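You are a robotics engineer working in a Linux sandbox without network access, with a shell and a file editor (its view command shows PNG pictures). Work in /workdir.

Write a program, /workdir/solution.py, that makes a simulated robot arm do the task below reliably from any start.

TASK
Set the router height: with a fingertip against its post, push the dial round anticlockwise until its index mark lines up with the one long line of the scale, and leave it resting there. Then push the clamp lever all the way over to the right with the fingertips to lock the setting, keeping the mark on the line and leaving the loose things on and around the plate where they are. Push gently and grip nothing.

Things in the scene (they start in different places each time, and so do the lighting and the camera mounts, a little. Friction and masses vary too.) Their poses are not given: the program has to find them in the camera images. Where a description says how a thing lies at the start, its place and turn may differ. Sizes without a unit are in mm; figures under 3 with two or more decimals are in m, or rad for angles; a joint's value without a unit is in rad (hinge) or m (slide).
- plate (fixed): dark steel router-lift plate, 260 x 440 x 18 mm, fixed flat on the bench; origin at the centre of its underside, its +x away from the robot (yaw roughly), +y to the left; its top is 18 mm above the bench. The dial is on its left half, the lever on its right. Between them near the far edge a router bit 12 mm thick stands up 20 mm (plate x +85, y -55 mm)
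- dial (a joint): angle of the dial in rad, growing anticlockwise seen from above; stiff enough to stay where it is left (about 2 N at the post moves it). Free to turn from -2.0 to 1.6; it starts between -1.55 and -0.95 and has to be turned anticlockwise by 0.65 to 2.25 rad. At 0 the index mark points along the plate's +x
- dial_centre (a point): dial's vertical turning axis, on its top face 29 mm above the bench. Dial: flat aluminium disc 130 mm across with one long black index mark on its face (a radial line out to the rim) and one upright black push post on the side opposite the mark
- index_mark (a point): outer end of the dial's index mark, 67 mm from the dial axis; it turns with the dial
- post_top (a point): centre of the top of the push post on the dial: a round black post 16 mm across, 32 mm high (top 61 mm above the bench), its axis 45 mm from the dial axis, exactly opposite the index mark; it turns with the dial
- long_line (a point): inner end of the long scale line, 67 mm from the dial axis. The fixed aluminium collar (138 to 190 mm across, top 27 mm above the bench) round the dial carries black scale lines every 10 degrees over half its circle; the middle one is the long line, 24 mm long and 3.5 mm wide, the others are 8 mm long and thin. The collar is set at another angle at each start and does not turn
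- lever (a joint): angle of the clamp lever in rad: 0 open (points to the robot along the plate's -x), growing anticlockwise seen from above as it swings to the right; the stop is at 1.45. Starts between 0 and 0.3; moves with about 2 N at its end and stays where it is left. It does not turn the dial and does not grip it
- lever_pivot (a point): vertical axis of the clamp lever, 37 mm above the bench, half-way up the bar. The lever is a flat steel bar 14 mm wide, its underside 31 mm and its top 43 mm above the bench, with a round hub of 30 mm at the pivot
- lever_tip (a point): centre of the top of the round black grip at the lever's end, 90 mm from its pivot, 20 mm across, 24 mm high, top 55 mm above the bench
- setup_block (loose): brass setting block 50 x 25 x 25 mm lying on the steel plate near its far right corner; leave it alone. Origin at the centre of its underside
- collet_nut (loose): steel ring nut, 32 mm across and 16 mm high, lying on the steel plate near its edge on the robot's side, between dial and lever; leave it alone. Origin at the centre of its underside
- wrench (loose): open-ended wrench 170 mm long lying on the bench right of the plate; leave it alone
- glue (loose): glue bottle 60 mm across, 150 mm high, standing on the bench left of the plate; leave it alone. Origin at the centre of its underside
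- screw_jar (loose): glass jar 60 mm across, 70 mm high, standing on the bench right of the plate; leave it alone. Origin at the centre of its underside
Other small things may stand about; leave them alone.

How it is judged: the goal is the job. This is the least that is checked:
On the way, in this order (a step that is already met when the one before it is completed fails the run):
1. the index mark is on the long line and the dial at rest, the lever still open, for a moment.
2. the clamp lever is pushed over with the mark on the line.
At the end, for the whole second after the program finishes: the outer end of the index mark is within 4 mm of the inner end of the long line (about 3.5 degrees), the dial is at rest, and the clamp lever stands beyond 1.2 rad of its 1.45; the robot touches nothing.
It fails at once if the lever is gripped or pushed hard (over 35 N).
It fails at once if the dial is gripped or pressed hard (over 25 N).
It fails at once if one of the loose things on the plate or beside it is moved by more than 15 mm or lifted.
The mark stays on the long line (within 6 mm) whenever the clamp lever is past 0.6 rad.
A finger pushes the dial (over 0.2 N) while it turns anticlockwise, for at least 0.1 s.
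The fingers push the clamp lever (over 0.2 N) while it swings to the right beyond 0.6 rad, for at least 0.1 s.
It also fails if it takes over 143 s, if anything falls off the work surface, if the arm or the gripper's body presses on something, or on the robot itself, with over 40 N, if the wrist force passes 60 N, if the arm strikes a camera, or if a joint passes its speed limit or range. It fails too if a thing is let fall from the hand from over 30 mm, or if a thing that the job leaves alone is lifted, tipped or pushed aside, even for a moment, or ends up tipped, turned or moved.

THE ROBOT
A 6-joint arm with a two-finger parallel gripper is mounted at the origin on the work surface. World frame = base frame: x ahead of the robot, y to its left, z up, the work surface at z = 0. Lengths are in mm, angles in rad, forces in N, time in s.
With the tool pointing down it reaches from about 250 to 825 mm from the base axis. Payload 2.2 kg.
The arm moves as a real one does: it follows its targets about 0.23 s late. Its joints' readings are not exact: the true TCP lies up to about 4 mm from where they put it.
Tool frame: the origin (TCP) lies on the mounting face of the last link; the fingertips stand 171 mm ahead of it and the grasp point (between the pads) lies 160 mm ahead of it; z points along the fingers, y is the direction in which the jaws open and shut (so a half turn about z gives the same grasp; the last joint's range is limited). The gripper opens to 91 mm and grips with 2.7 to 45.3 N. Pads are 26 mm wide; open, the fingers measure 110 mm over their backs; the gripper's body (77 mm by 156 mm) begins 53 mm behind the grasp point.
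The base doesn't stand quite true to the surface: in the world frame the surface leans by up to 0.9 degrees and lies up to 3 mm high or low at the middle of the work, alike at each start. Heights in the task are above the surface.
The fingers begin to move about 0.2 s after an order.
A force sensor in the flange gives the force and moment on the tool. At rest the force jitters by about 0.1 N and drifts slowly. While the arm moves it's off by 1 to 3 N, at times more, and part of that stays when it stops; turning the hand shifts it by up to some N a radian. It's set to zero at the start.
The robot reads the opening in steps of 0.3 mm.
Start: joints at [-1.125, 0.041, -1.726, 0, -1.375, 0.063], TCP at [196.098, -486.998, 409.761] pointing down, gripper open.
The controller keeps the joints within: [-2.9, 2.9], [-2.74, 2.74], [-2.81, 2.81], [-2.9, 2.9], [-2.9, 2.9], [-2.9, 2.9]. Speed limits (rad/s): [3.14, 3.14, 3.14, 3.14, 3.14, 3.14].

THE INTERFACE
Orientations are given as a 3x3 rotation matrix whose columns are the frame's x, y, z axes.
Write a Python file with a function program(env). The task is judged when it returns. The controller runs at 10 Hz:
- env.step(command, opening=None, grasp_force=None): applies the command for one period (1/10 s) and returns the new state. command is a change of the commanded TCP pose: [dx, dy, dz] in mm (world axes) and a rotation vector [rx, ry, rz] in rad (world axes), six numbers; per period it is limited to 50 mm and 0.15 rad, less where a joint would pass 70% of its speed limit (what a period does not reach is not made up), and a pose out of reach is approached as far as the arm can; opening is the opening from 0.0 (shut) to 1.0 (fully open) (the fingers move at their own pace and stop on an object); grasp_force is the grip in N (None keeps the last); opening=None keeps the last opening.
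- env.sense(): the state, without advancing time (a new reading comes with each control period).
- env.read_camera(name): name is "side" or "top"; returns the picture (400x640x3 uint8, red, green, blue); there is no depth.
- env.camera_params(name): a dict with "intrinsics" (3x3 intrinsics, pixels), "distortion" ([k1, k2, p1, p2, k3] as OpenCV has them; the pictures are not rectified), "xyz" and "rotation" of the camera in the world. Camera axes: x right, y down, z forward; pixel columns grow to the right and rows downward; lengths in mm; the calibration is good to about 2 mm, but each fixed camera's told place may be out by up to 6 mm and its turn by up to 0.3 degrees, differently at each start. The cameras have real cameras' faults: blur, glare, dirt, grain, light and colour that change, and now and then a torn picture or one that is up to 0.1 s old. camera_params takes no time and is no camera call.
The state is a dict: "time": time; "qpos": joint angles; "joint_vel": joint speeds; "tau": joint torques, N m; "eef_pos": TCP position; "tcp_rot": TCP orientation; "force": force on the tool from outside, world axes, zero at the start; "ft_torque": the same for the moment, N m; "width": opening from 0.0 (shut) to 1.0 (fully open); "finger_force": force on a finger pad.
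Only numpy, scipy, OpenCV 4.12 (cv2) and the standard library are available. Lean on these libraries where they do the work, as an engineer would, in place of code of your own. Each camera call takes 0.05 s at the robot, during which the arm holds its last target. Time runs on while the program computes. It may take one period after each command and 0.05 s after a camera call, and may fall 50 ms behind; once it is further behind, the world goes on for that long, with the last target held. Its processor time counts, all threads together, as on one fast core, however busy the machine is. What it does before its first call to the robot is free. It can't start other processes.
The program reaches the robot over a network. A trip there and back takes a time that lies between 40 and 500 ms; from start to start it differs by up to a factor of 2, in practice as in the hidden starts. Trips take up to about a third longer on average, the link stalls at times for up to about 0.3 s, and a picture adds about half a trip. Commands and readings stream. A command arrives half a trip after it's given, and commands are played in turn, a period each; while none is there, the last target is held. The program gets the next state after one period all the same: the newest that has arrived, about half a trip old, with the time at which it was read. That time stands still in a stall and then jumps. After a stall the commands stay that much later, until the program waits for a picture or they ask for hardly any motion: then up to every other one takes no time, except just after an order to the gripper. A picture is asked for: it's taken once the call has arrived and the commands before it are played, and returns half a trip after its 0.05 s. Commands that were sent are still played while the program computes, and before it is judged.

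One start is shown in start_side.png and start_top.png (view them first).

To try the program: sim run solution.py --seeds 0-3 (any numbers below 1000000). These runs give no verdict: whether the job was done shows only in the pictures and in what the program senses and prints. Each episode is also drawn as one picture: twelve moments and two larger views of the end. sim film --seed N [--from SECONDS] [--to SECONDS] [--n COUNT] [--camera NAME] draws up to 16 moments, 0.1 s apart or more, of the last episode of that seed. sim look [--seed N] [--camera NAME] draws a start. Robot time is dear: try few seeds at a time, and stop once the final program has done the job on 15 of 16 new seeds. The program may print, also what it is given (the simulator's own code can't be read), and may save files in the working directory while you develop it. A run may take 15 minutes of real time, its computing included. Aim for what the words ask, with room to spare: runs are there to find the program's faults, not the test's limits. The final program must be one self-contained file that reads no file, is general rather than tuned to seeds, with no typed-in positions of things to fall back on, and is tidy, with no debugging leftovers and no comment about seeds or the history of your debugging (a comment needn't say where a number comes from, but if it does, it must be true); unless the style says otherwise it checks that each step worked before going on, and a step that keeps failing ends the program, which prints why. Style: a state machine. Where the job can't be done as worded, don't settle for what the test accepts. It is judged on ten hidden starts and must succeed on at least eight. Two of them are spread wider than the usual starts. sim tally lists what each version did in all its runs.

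View /workdir/start_side.png

View /workdir/start_top.png

```bash
cd /workdir; ls -la; sim --help; sim run --help; sim look --help; sim film --help; nproc; python3 -V
```

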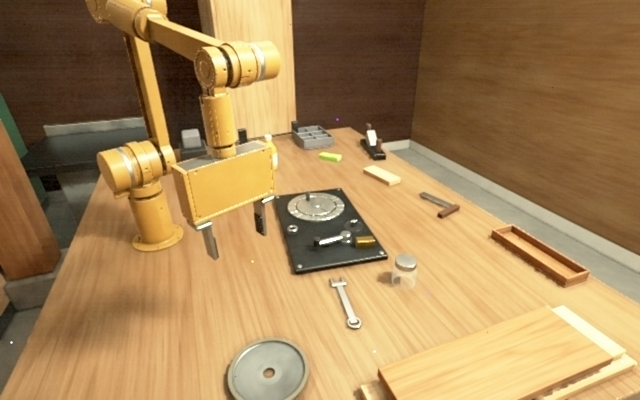

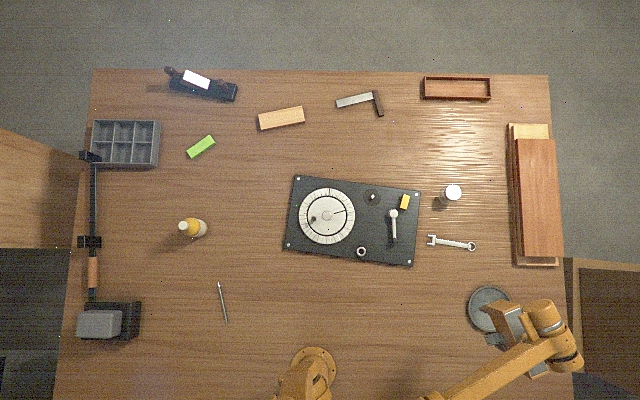

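```text
total 876
drwxr-xr-x  3 agent agent   4096 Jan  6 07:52 .
drwxr-xr-x 23 root  root    4096 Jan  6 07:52 ..
drwxr-xr-x  2 agent agent   4096 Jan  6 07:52 pics
-rw-r--r--  1 agent agent 335186 Jan  1  1970 start_side.png
-rw-r--r--  1 agent agent 548455 Jan  1  1970 start_top.png
usage: sim [-h] {run,look,film,tally} ...

positional arguments:
  {run,look,film,tally}

options:
  -h, --help            show this help message and exit
usage: sim run [-h] [--seeds SEEDS] [--film] program

positional arguments:
  program

options:
  -h, --help     show this help message and exit
  --seeds SEEDS
  --film
usage: sim look [-h] [--seed SEED] [--camera CAMERA]

options:
  -h, --help       show this help message and exit
  --seed SEED
  --camera CAMERA
usage: sim film [-h] [--seed SEED] [--from START] [--to STOP] [--n N]
                [--camera CAMERA]

options:
  -h, --help       show this help message and exit
  --seed SEED
  --from START
  --to STOP
  --n N
  --camera CAMERA
4
Python 3.13.15
```

```bash
cd /workdir; mkdir -p data; cat > grab.py <<'E'
import numpy as np, pickle, time, os
def program(env):
    d={'cam':{n:env.camera_params(n) for n in('top','side')},'s':env.sense(),'top':[],'side':[]}
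    for i in range(6):
        for n in('top','side'):
            d[n].append(env.read_camera(n))
        print(env.step([0]*6)['time'])
    print(d['cam'],d['s'])
    k=len(os.listdir('/workdir/data'))
    pickle.dump(d,open('/workdir/data/g_%d.pkl'%int(abs(d['cam']['top']['xyz'][0]*1000)),'wb'))
E
sim run grab.py --seeds 0-5; ls data pics; sim tally
```

```text
seed 0: ran (11.44 s)
  peaks (forces smoothed over 0.04 s; joint_speed as a share of its limit): {'wrist_N': 0.04, 'joint_speed': 0.0}
  printed:
    1.3833
    3.0333
    4.6833
    6.3333
    8.0167
    9.6333
    {'top': {'intrinsics': array([[360.09444444,   0.        , 323.37777778],
           [  0.        , 359.63888889, 199.73888889],
           [  0.        ,   0.        ,   1.        ]]), 'distortion': array([-0.0562 ,  0.06441,  0.0006 ,  0.00081, -0.02084]), 'xyz': array([ 353.87314514,  -16.73506838, 1226.6090796 ]), 'rotation': array([[ 0.0109577 , -0.98838951,  0.1515457 ],
           [-0.99982157, -0.0131619 , -0.01354935],
           [ 0.01538667, -0.15137019, -0.98835738]])}, 'side': {'intrinsics': array([[355.48888889,   0.        , 319.5       ],
           [  0.        , 355.48888889, 199.5       ],
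           [  0.        ,   0.        ,   1.        ]]), 'distortion': array([-0.05,  0.06,  0.  ,  0.  ,  0.  ]), 'xyz': array([  150.07692121, -1006.96694226,   602.07548945]), 'rotation': array([[ 0.92898605, -0.17383203,  0.32675273],
           [-0.37008538, -0.42516324,  0.8259982 ],
           [-0.0046617 , -0.88826722, -0.45930341]])}} {'time': 0.0, 'qpos': array([-1.12542868e+00,  4.16273394e-02, -1.72701041e+00,  1.35487161e-04,
           -1.37458328e+00,  6.25433455e-02]), 'joint_vel': array([ 4.33916670e-04, -2.18880100e-04, -2.47478297e-04, -4.78346867e-04,
           -2.45207927e-03, -3.45991319e-06]), 'tau': array([ 9.47934442e-02, -1.40204260e+01,  1.26851463e+01, -4.51510721e-01,
           -4.91844898e-02,  5.23996994e-03]), 'eef_pos': array([ 196.05253778, -486.89858569,  408.96414667]), 'tcp_rot': array([[ 3.73516741e-01, -9.27623256e-01, -5.81561768e-04],
           [-9.27622000e-01, -3.73517193e-01,  1.52677561e-03],
           [-1.63349588e-03, -3.08067593e-05, -9.99998665e-01]]), 'force': array([0., 0., 0.]), 'ft_torque': array([-7.72558691e-05, -1.08701476e-03,  6.57546533e-04]), 'finger_force': 0.0, 'width': 0.9993539202803329}
seed 1: ran (8.25 s)
  peaks (forces smoothed over 0.04 s; joint_speed as a share of its limit): {'wrist_N': 0.04, 'joint_speed': 0.0}
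  printed:
    0.9583
    2.075
    3.225
    4.3583
    5.5
    6.625
    {'top': {'intrinsics': array([[360.09444444,   0.        , 323.37777778],
           [  0.        , 359.63888889, 199.73888889],
           [  0.        ,   0.        ,   1.        ]]), 'distortion': array([-0.0562 ,  0.06441,  0.0006 ,  0.00081, -0.02084]), 'xyz': array([ 353.28674324,    3.66532719, 1208.18515635]), 'rotation': array([[ 0.01409123, -0.98762623,  0.15619175],
           [-0.99906205, -0.02030304, -0.03824659],
           [ 0.04094451, -0.1555063 , -0.98698599]])}, 'side': {'intrinsics': array([[355.48888889,   0.        , 319.5       ],
           [  0.        , 355.48888889, 199.5       ],
           [  0.        ,   0.        ,   1.        ]]), 'distortion': array([-0.05,  0.06,  0.  ,  0.  ,  0.  ]), 'xyz': array([  166.56733551, -1009.59447181,   597.98593054]), 'rotation': array([[ 0.9410566 , -0.15114187,  0.30260306],
           [-0.33824669, -0.42389192,  0.84018142],
           [ 0.0012844 , -0.89301275, -0.45002953]])}} {'time': 0.0, 'qpos': array([-1.12540237e+00,  4.16514438e-02, -1.72704709e+00,  1.09306466e-04,
           -1.37457585e+00,  6.26129155e-02]), 'joint_vel': array([-0.00024689,  0.00026104, -0.00010227, -0.00010958, -0.00055762,
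            0.00085556]), 'tau': array([ 9.75633007e-02, -1.40371754e+01,  1.26914681e+01, -4.49613843e-01,
           -3.50699177e-02,  1.20253608e-02]), 'eef_pos': array([ 196.0608701 , -486.89176257,  408.93402167]), 'tcp_rot': array([[ 3.73481301e-01, -9.27637496e-01, -6.27761463e-04],
           [-9.27636178e-01, -3.73481829e-01,  1.56384775e-03],
           [-1.68514131e-03, -1.73364800e-06, -9.99998580e-01]]), 'force': array([0., 0., 0.]), 'ft_torque': array([0.01259912, 0.00839893, 0.00474749]), 'finger_force': 0.0, 'width': 0.9993539202803329}
seed 2: ran (10.41 s)
  peaks (forces smoothed over 0.04 s; joint_speed as a share of its limit): {'wrist_N': 0.04, 'joint_speed': 0.0}
  printed:
    1.2
    2.725
    4.225
    5.7083
    7.175
    8.6417
    {'top': {'intrinsics': array([[360.09444444,   0.        , 323.37777778],
           [  0.        , 359.63888889, 199.73888889],
           [  0.        ,   0.        ,   1.        ]]), 'distortion': array([-0.0562 ,  0.06441,  0.0006 ,  0.00081, -0.02084]), 'xyz': array([ 351.10136627,  -24.97133724, 1209.85697093]), 'rotation': array([[ 2.40619430e-03, -9.88644370e-01,  1.50254849e-01],
           [-9.99883224e-01, -1.11050638e-04,  1.52815283e-02],
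           [-1.50913110e-02, -1.50274073e-01, -9.88529188e-01]])}, 'side': {'intrinsics': array([[355.48888889,   0.        , 319.5       ],
           [  0.        , 355.48888889, 199.5       ],
           [  0.        ,   0.        ,   1.        ]]), 'distortion': array([-0.05,  0.06,  0.  ,  0.  ,  0.  ]), 'xyz': array([ 151.54277971, -998.56347206,  605.8984084 ]), 'rotation': array([[ 0.93720332, -0.12680289,  0.32491687],
           [-0.34734509, -0.42384022,  0.83648721],
           [ 0.03164384, -0.89681687, -0.44126882]])}} {'time': 0.0, 'qpos': array([-1.12536697e+00,  4.16523441e-02, -1.72703017e+00,  1.33034434e-04,
           -1.37460447e+00,  6.26340167e-02]), 'joint_vel': array([-0.00036966, -0.00035363,  0.00136448,  0.0002866 , -0.00103465,
           -0.00072736]), 'tau': array([ 9.48393297e-02, -1.40484344e+01,  1.26846472e+01, -4.51765353e-01,
           -4.80254941e-02, -9.06998781e-03]), 'eef_pos': array([ 196.08088699, -486.88366073,  408.94112592]), 'tcp_rot': array([[ 3.73490269e-01, -9.27633895e-01, -6.12242644e-04],
           [-9.27632541e-01, -3.73490771e-01,  1.58522261e-03],
           [-1.69917320e-03, -2.41290209e-05, -9.99998556e-01]]), 'force': array([0., 0., 0.]), 'ft_torque': array([-0.00019341,  0.00183038,  0.00138028]), 'finger_force': 0.0, 'width': 0.9993539202803329}
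seed 3: ran (8.42 s)
  peaks (forces smoothed over 0.04 s; joint_speed as a share of its limit): {'wrist_N': 0.04, 'joint_speed': 0.0}
  printed:
    0.9917
    2.1667
    3.325
    4.45
    5.5917
    6.8
    {'top': {'intrinsics': array([[360.09444444,   0.        , 323.37777778],
           [  0.        , 359.63888889, 199.73888889],
           [  0.        ,   0.        ,   1.        ]]), 'distortion': array([-0.0562 ,  0.06441,  0.0006 ,  0.00081, -0.02084]), 'xyz': array([ 379.90896627,  -27.98903824, 1242.90156575]), 'rotation': array([[ 0.01485638, -0.99362385,  0.11176288],
           [-0.9998318 , -0.01596463, -0.00902761],
           [ 0.0107543 , -0.11160996, -0.9936939 ]])}, 'side': {'intrinsics': array([[355.48888889,   0.        , 319.5       ],
           [  0.        , 355.48888889, 199.5       ],
           [  0.        ,   0.        ,   1.        ]]), 'distortion': array([-0.05,  0.06,  0.  ,  0.  ,  0.  ]), 'xyz': array([ 167.51548575, -996.56888529,  594.76550592]), 'rotation': array([[ 0.94395069, -0.13354575,  0.30186524],
           [-0.32939199, -0.44038987,  0.83519919],
           [ 0.02140109, -0.88781884, -0.45969522]])}} {'time': 0.0, 'qpos': array([-1.12539248e+00,  4.16476115e-02, -1.72705644e+00,  1.30045405e-04,
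           -1.37454045e+00,  6.25990567e-02]), 'joint_vel': array([-0.00053179,  0.00057939,  0.00084616,  0.00048257, -0.00182568,
           -0.00049617]), 'tau': array([ 8.41488109e-02, -1.40673508e+01,  1.26817696e+01, -4.37435380e-01,
           -4.19980844e-02, -1.70092365e-03]), 'eef_pos': array([ 196.06875877, -486.89015459,  408.93038571]), 'tcp_rot': array([[ 3.73499600e-01, -9.27630149e-01, -5.96549012e-04],
           [-9.27628862e-01, -3.73500075e-01,  1.54564110e-03],
           [-1.65659439e-03, -2.39202523e-05, -9.99998628e-01]]), 'force': array([0., 0., 0.]), 'ft_torque': array([-0.00991859,  0.00155352,  0.00756119]), 'finger_force': 0.0, 'width': 0.9993539202803329}
seed 4: ran (9.93 s)
  peaks (forces smoothed over 0.04 s; joint_speed as a share of its limit): {'wrist_N': 0.04, 'joint_speed': 0.0}
  printed:
    1.2167
    2.6
    3.9667
    5.5
    6.8583
    8.225
    {'top': {'intrinsics': array([[360.09444444,   0.        , 323.37777778],
           [  0.        , 359.63888889, 199.73888889],
           [  0.        ,   0.        ,   1.        ]]), 'distortion': array([-0.0562 ,  0.06441,  0.0006 ,  0.00081, -0.02084]), 'xyz': array([ 369.90527058,  -25.14768662, 1232.45698167]), 'rotation': array([[-0.02711246, -0.98813897,  0.15114988],
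           [-0.99957395,  0.02516415, -0.01478816],
           [ 0.0108092 , -0.15148643, -0.98840023]])}, 'side': {'intrinsics': array([[355.48888889,   0.        , 319.5       ],
           [  0.        , 355.48888889, 199.5       ],
           [  0.        ,   0.        ,   1.        ]]), 'distortion': array([-0.05,  0.06,  0.  ,  0.  ,  0.  ]), 'xyz': array([ 143.11048541, -998.14283904,  595.848475  ]), 'rotation': array([[ 0.92078762, -0.18751216,  0.34203705],
           [-0.389958  , -0.42205217,  0.81841598],
           [-0.00910547, -0.88696739, -0.46174228]])}} {'time': 0.0, 'qpos': array([-1.12539618e+00,  4.16525511e-02, -1.72703760e+00,  1.51135264e-04,
           -1.37457037e+00,  6.25972638e-02]), 'joint_vel': array([-0.00016599,  0.00032062,  0.00045839, -0.00050806, -0.00208558,
            0.00023072]), 'tau': array([ 9.26117769e-02, -1.40583448e+01,  1.26817124e+01, -4.46700093e-01,
           -5.94484875e-02, -6.85884745e-03]), 'eef_pos': array([ 196.0698462 , -486.89071716,  408.93646508]), 'tcp_rot': array([[ 3.73494013e-01, -9.27632406e-01, -5.84772563e-04],
           [-9.27631080e-01, -3.73494468e-01,  1.56900236e-03],
           [-1.67386675e-03, -4.35597827e-05, -9.99998598e-01]]), 'force': array([0., 0., 0.]), 'ft_torque': array([ 0.00175948, -0.00329081,  0.01539939]), 'finger_force': 0.0, 'width': 0.9993539202803329}
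seed 5: ran (10.23 s)
  peaks (forces smoothed over 0.04 s; joint_speed as a share of its limit): {'wrist_N': 0.04, 'joint_speed': 0.0}
  printed:
    1.1833
    2.6667
    4.1
    5.5083
    7.025
    8.525
    {'top': {'intrinsics': array([[360.09444444,   0.        , 323.37777778],
           [  0.        , 359.63888889, 199.73888889],
           [  0.        ,   0.        ,   1.        ]]), 'distortion': array([-0.0562 ,  0.06441,  0.0006 ,  0.00081, -0.02084]), 'xyz': array([ 357.03257362,  -16.80485174, 1239.97843531]), 'rotation': array([[-0.00692771, -0.98978953,  0.14236819],
           [-0.99976181,  0.00390906, -0.02147185],
           [ 0.02069609, -0.14248303, -0.98958085]])}, 'side': {'intrinsics': array([[355.48888889,   0.        , 319.5       ],
           [  0.        , 355.48888889, 199.5       ],
           [  0.        ,   0.        ,   1.        ]]), 'distortion': array([-0.05,  0.06,  0.  ,  0.  ,  0.  ]), 'xyz': array([  156.4593879 , -1009.76395891,   616.24775765]), 'rotation': array([[ 0.94010852, -0.15886912,  0.30159008],
           [-0.34082902, -0.42350932,  0.83933035],
           [-0.00561746, -0.89185226, -0.45229193]])}} {'time': 0.0, 'qpos': array([-1.12539050e+00,  4.16246621e-02, -1.72704444e+00,  8.99354301e-05,
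           -1.37456537e+00,  6.25642150e-02]), 'joint_vel': array([ 2.09127732e-04,  1.12650574e-03,  2.58453067e-04, -9.47305061e-04,
           -1.32776697e-03, -1.89391061e-05]), 'tau': array([ 9.38752040e-02, -1.40817550e+01,  1.26689189e+01, -4.40812939e-01,
           -6.28766768e-02,  6.07738422e-03]), 'eef_pos': array([ 196.06350689, -486.88854867,  408.95022398]), 'tcp_rot': array([[ 3.73541024e-01, -9.27613448e-01, -6.27729786e-04],
           [-9.27612204e-01, -3.73541551e-01,  1.51963469e-03],
           [-1.64411673e-03,  1.46439133e-05, -9.99998648e-01]]), 'force': array([0., 0., 0.]), 'ft_torque': array([-0.01482023, -0.00521244, -0.00126437]), 'finger_force': 0.0, 'width': 0.9993539202803329}
seed 0 drawn, picture: /workdir/pics/film_6_0.png
seed 1 drawn, picture: /workdir/pics/film_6_1.png
seed 2 drawn, picture: /workdir/pics/film_6_2.png
seed 3 drawn, picture: /workdir/pics/film_6_3.png
seed 4 drawn, picture: /workdir/pics/film_6_4.png
seed 5 drawn, picture: /workdir/pics/film_6_5.png
6 run
data:
g_351101.pkl
g_353286.pkl
g_353873.pkl
g_357032.pkl
g_369905.pkl
g_379908.pkl

pics:
film_6_0.png
film_6_1.png
film_6_2.png
film_6_3.png
film_6_4.png
film_6_5.png
version 1, grab.py: 6 runs, on seeds 0-5; peak wrist force 0 N, highest fall 0 mm, largest shift of a thing to be left alone 0 mm
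The program as it stands hasn't run.
```

```bash
cd /workdir; cat > v.py <<'E'
import pickle,glob,cv2,numpy as np
rows=[]
def rect(im,c,z,x0=350,x1=750,y0=-300,y1=300,s=1):
    X,Y=np.meshgrid(np.arange(x1,x0,-s),np.arange(y1,y0,-s),indexing='ij')
    P=np.stack([X,Y,X*0+z],-1).reshape(-1,3).astype(float)
    Pc=(P-c['xyz'])@c['rotation']
    uv=cv2.projectPoints(Pc,np.zeros(3),np.zeros(3),c['intrinsics'],c['distortion'])[0].reshape(*X.shape,2).astype('f4')
    return cv2.remap(im,uv,None,cv2.INTER_CUBIC)
for f in sorted(glob.glob('data/g_*')):
    d=pickle.load(open(f,'rb'))
    rows.append(np.hstack([rect(d['top'][0],d['cam']['top'],28),rect(np.mean(d['top'],0).astype('u1'),d['cam']['top'],28),rect(np.mean(d['side'],0).astype('u1'),d['cam']['side'],28)]))
cv2.imwrite('a.png',np.vstack(rows[:3])[...,::-1]);cv2.imwrite('b.png',np.vstack(rows[3:])[...,::-1])
E
python3 v.py
```

View /workdir/a.png

View /workdir/b.png

View /workdir/pics/film_6_0.png

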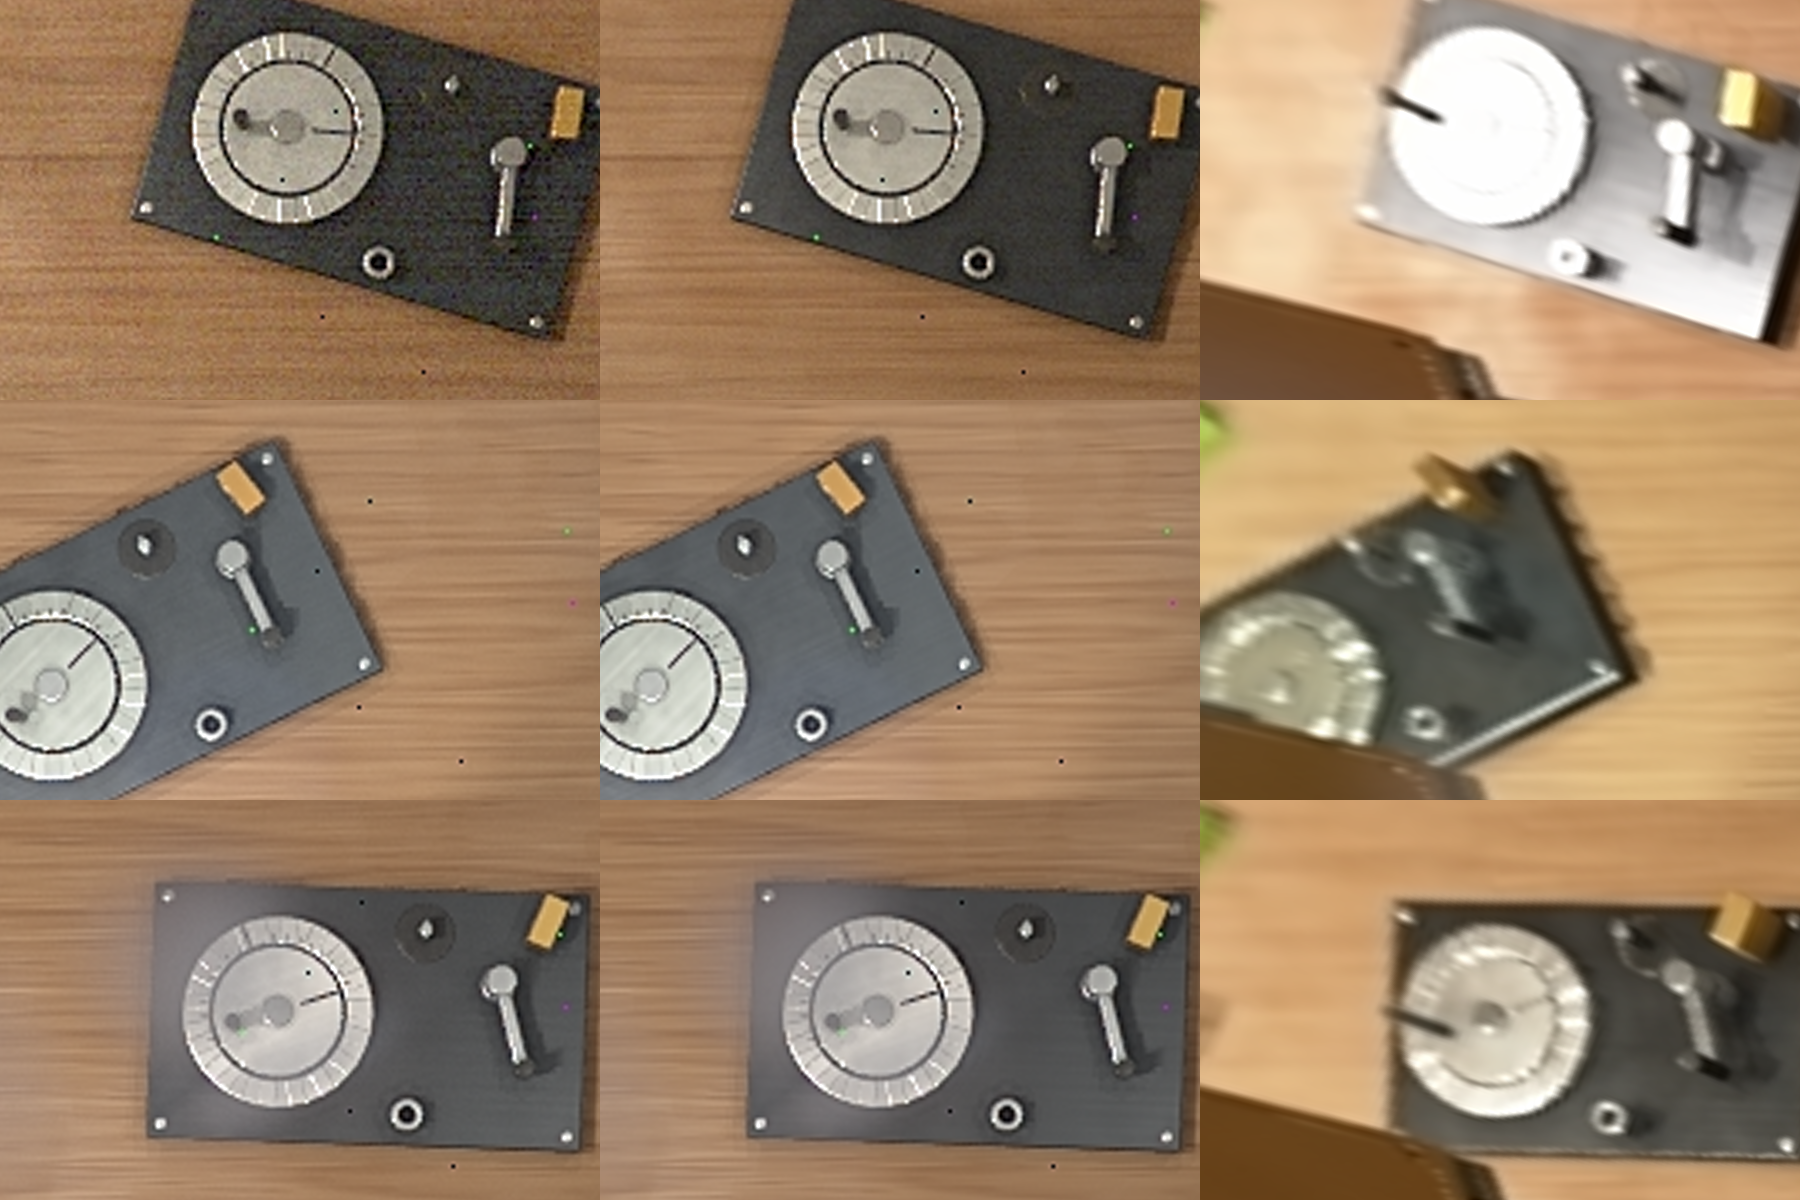

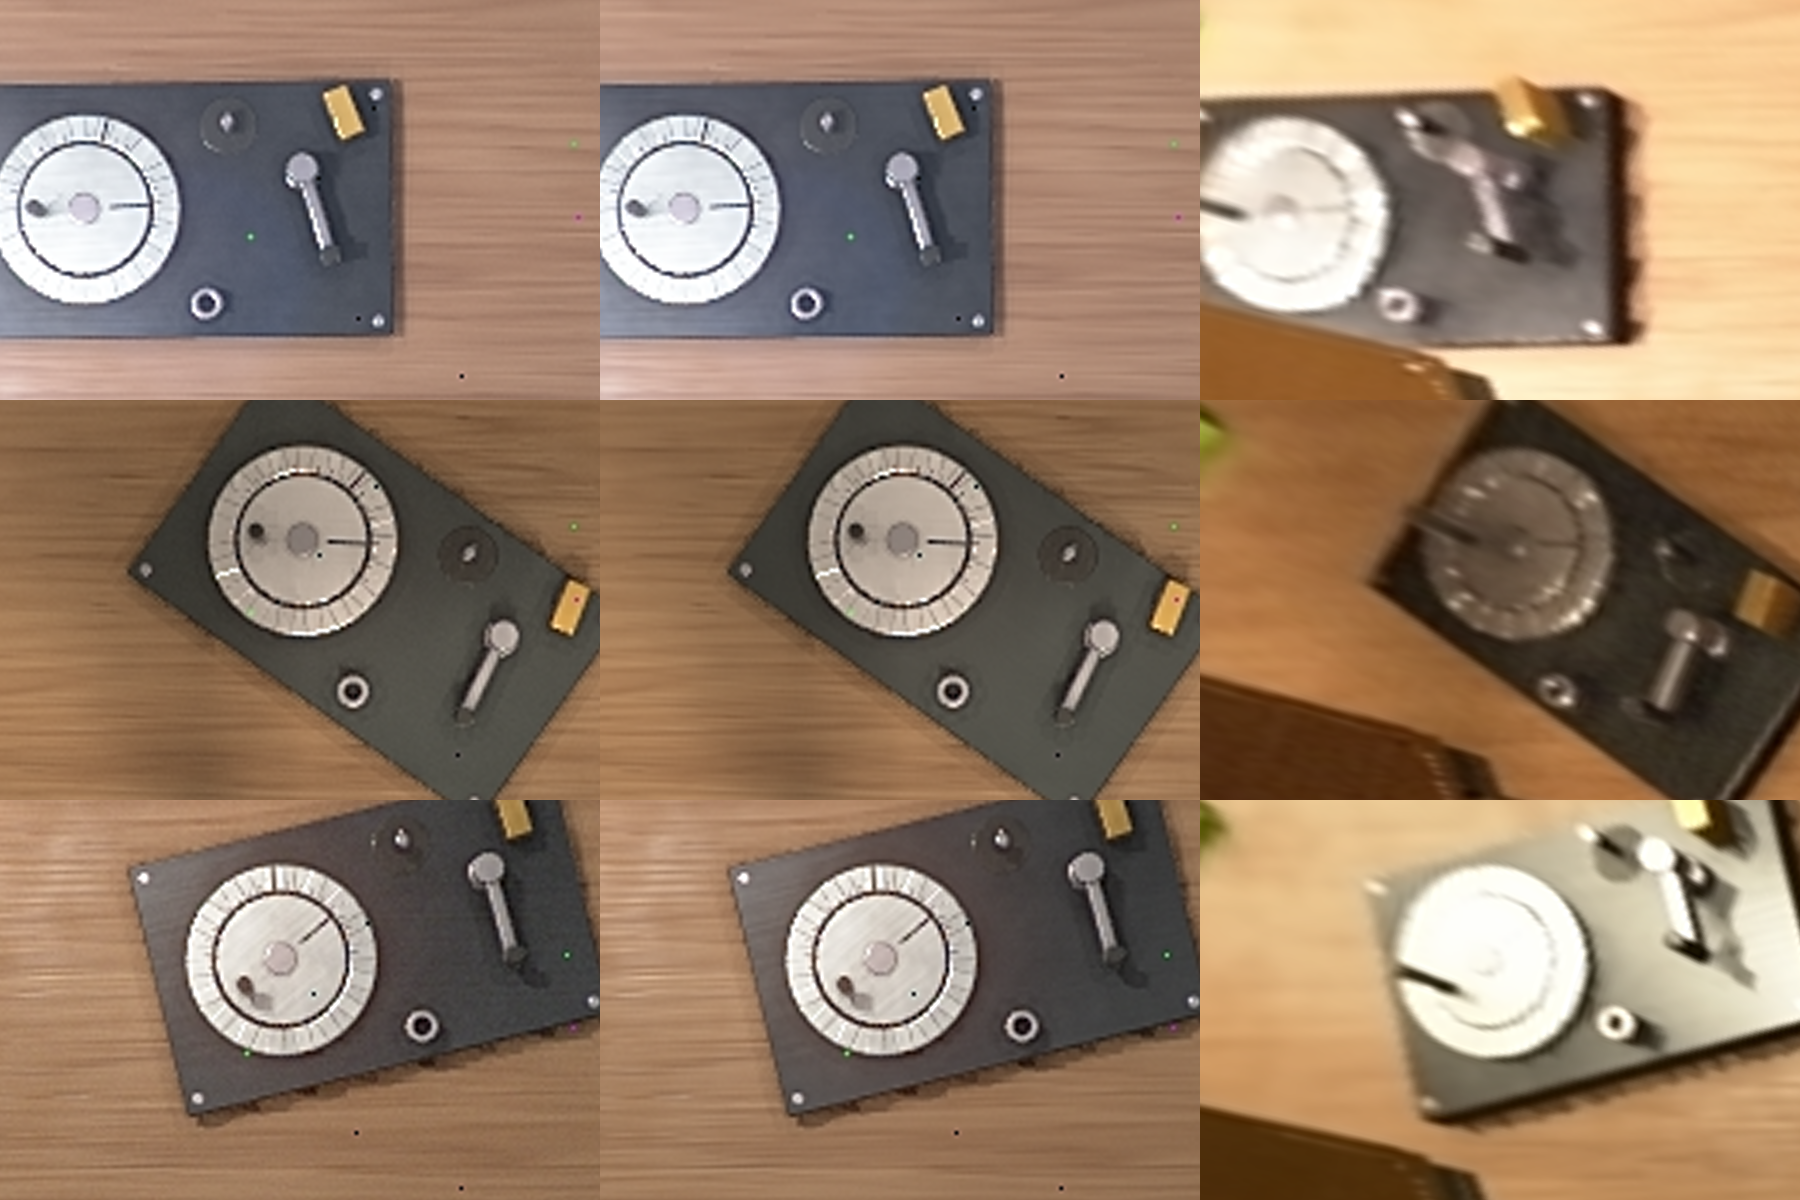

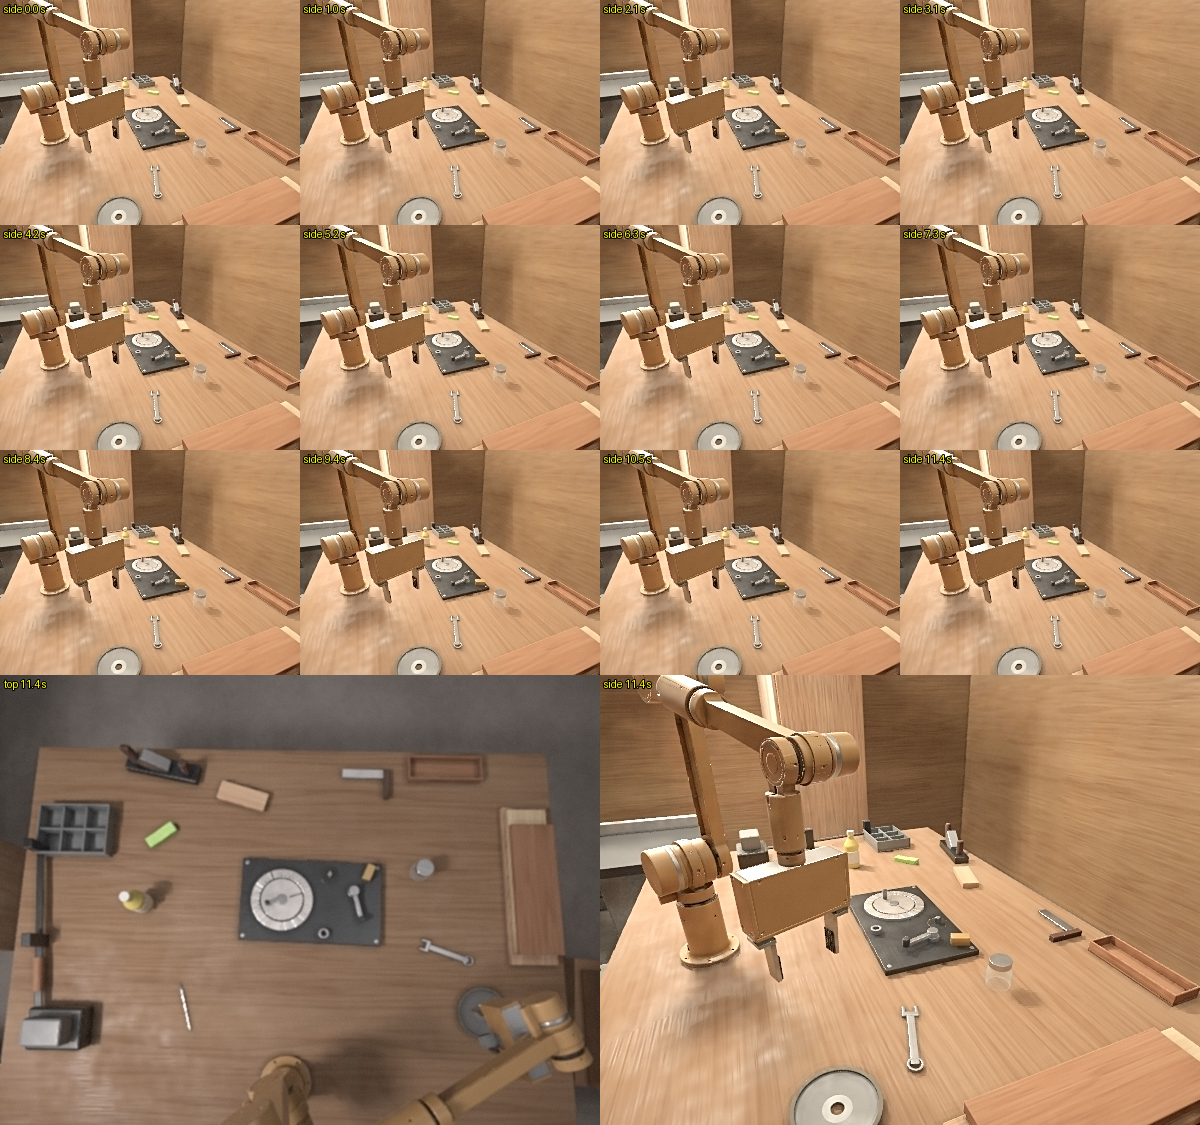

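```bash
cd /workdir; time sim look --seed 10 --camera top; python3 -c "
import cv2,glob
for f in glob.glob('pics/*'): print(f,cv2.imread(f).shape)"
cat > vis.py <<'E'
import numpy as np, cv2
from scipy import ndimage, optimize
class View:
    def __init__(s,im,c):
        s.im=im.astype('f4'); s.c=c
    def px(s,P):
        c=s.c; Pc=(P-c['xyz'])@c['rotation']; x=Pc[...,0]/Pc[...,2]; y=Pc[...,1]/Pc[...,2]
        k1,k2,p1,p2,k3=c['distortion']; r=x*x+y*y; g=1+r*(k1+r*(k2+r*k3)); K=c['intrinsics']
        return (K[0,0]*(x*g+2*p1*x*y+p2*(r+2*x*x))+K[0,2]).astype('f4'),(K[1,1]*(y*g+p1*(r+2*y*y)+2*p2*x*y)+K[1,2]).astype('f4')
    def at(s,X,Y,z):
        u,v=s.px(np.stack([X,Y,X*0+z],-1)); return cv2.remap(s.im,u,v,cv2.INTER_CUBIC)
E
cat > v2.py <<'E'
import pickle,glob
from vis import *
rows=[];r2=[]
for f in sorted(glob.glob('data/g_*')):
    d=pickle.load(open(f,'rb')); V=View(np.median(d['top'],0),d['cam']['top'])
    X,Y=np.meshgrid(np.arange(250,900,2.),np.arange(-400,500,2.),indexing='ij')
    g=V.at(X,Y,28).mean(-1)
    r=np.hypot(*np.mgrid[-54:55,-54:55])*2
    T=((r<95)&(abs(r-67)>2.5)).astype('f4')
    m=cv2.matchTemplate(g,T,cv2.TM_CCOEFF_NORMED); i,j=np.unravel_index(m.argmax(),m.shape)
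    c=X[i+54,j+54],Y[i+54,j+54]; print(f,c,m.max())
    R,A=np.meshgrid(np.arange(104,10,-.5),np.radians(np.arange(180,-180,-.25)),indexing='ij')
    rows.append(V.at(c[0]+R*np.cos(A),c[1]+R*np.sin(A),28))
    u,v=V.px(np.array([[*c,28.]]));u=int(u[0]);v=int(v[0])
    r2.append(cv2.resize(V.im[v-34:v+34,u-34:u+34],None,fx=8,fy=8,interpolation=cv2.INTER_NEAREST))
cv2.imwrite('a.png',np.vstack(rows)[...,::-1].clip(0,255).astype('u1'))
cv2.imwrite('b.png',np.vstack([np.hstack(r2[:3]),np.hstack(r2[3:])])[...,::-1].clip(0,255).astype('u1'))
E
python3 v2.py
```

View /workdir/a.png

View /workdir/b.png

```text
picture: /workdir/pics/look_1.png
pics/film_6_2.png (1125, 1200, 3)
pics/film_6_1.png (1125, 1200, 3)
pics/film_6_4.png (1125, 1200, 3)
pics/film_6_5.png (1125, 1200, 3)
pics/film_6_3.png (1125, 1200, 3)
pics/film_6_0.png (1125, 1200, 3)
pics/look_1.png (400, 640, 3)
data/g_351101.pkl (np.float64(622.0), np.float64(12.0)) 0.89353544
data/g_353286.pkl (np.float64(464.0), np.float64(248.0)) 0.8509873
data/g_353873.pkl (np.float64(538.0), np.float64(22.0)) 0.8803285
data/g_357032.pkl (np.float64(540.0), np.float64(216.0)) 0.8851758
data/g_369905.pkl (np.float64(610.0), np.float64(-2.0)) 0.89248097
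data/g_379908.pkl (np.float64(592.0), np.float64(20.0)) 0.902378

real	0m1.845s
user	0m0.027s
sys	0m0.003s
```

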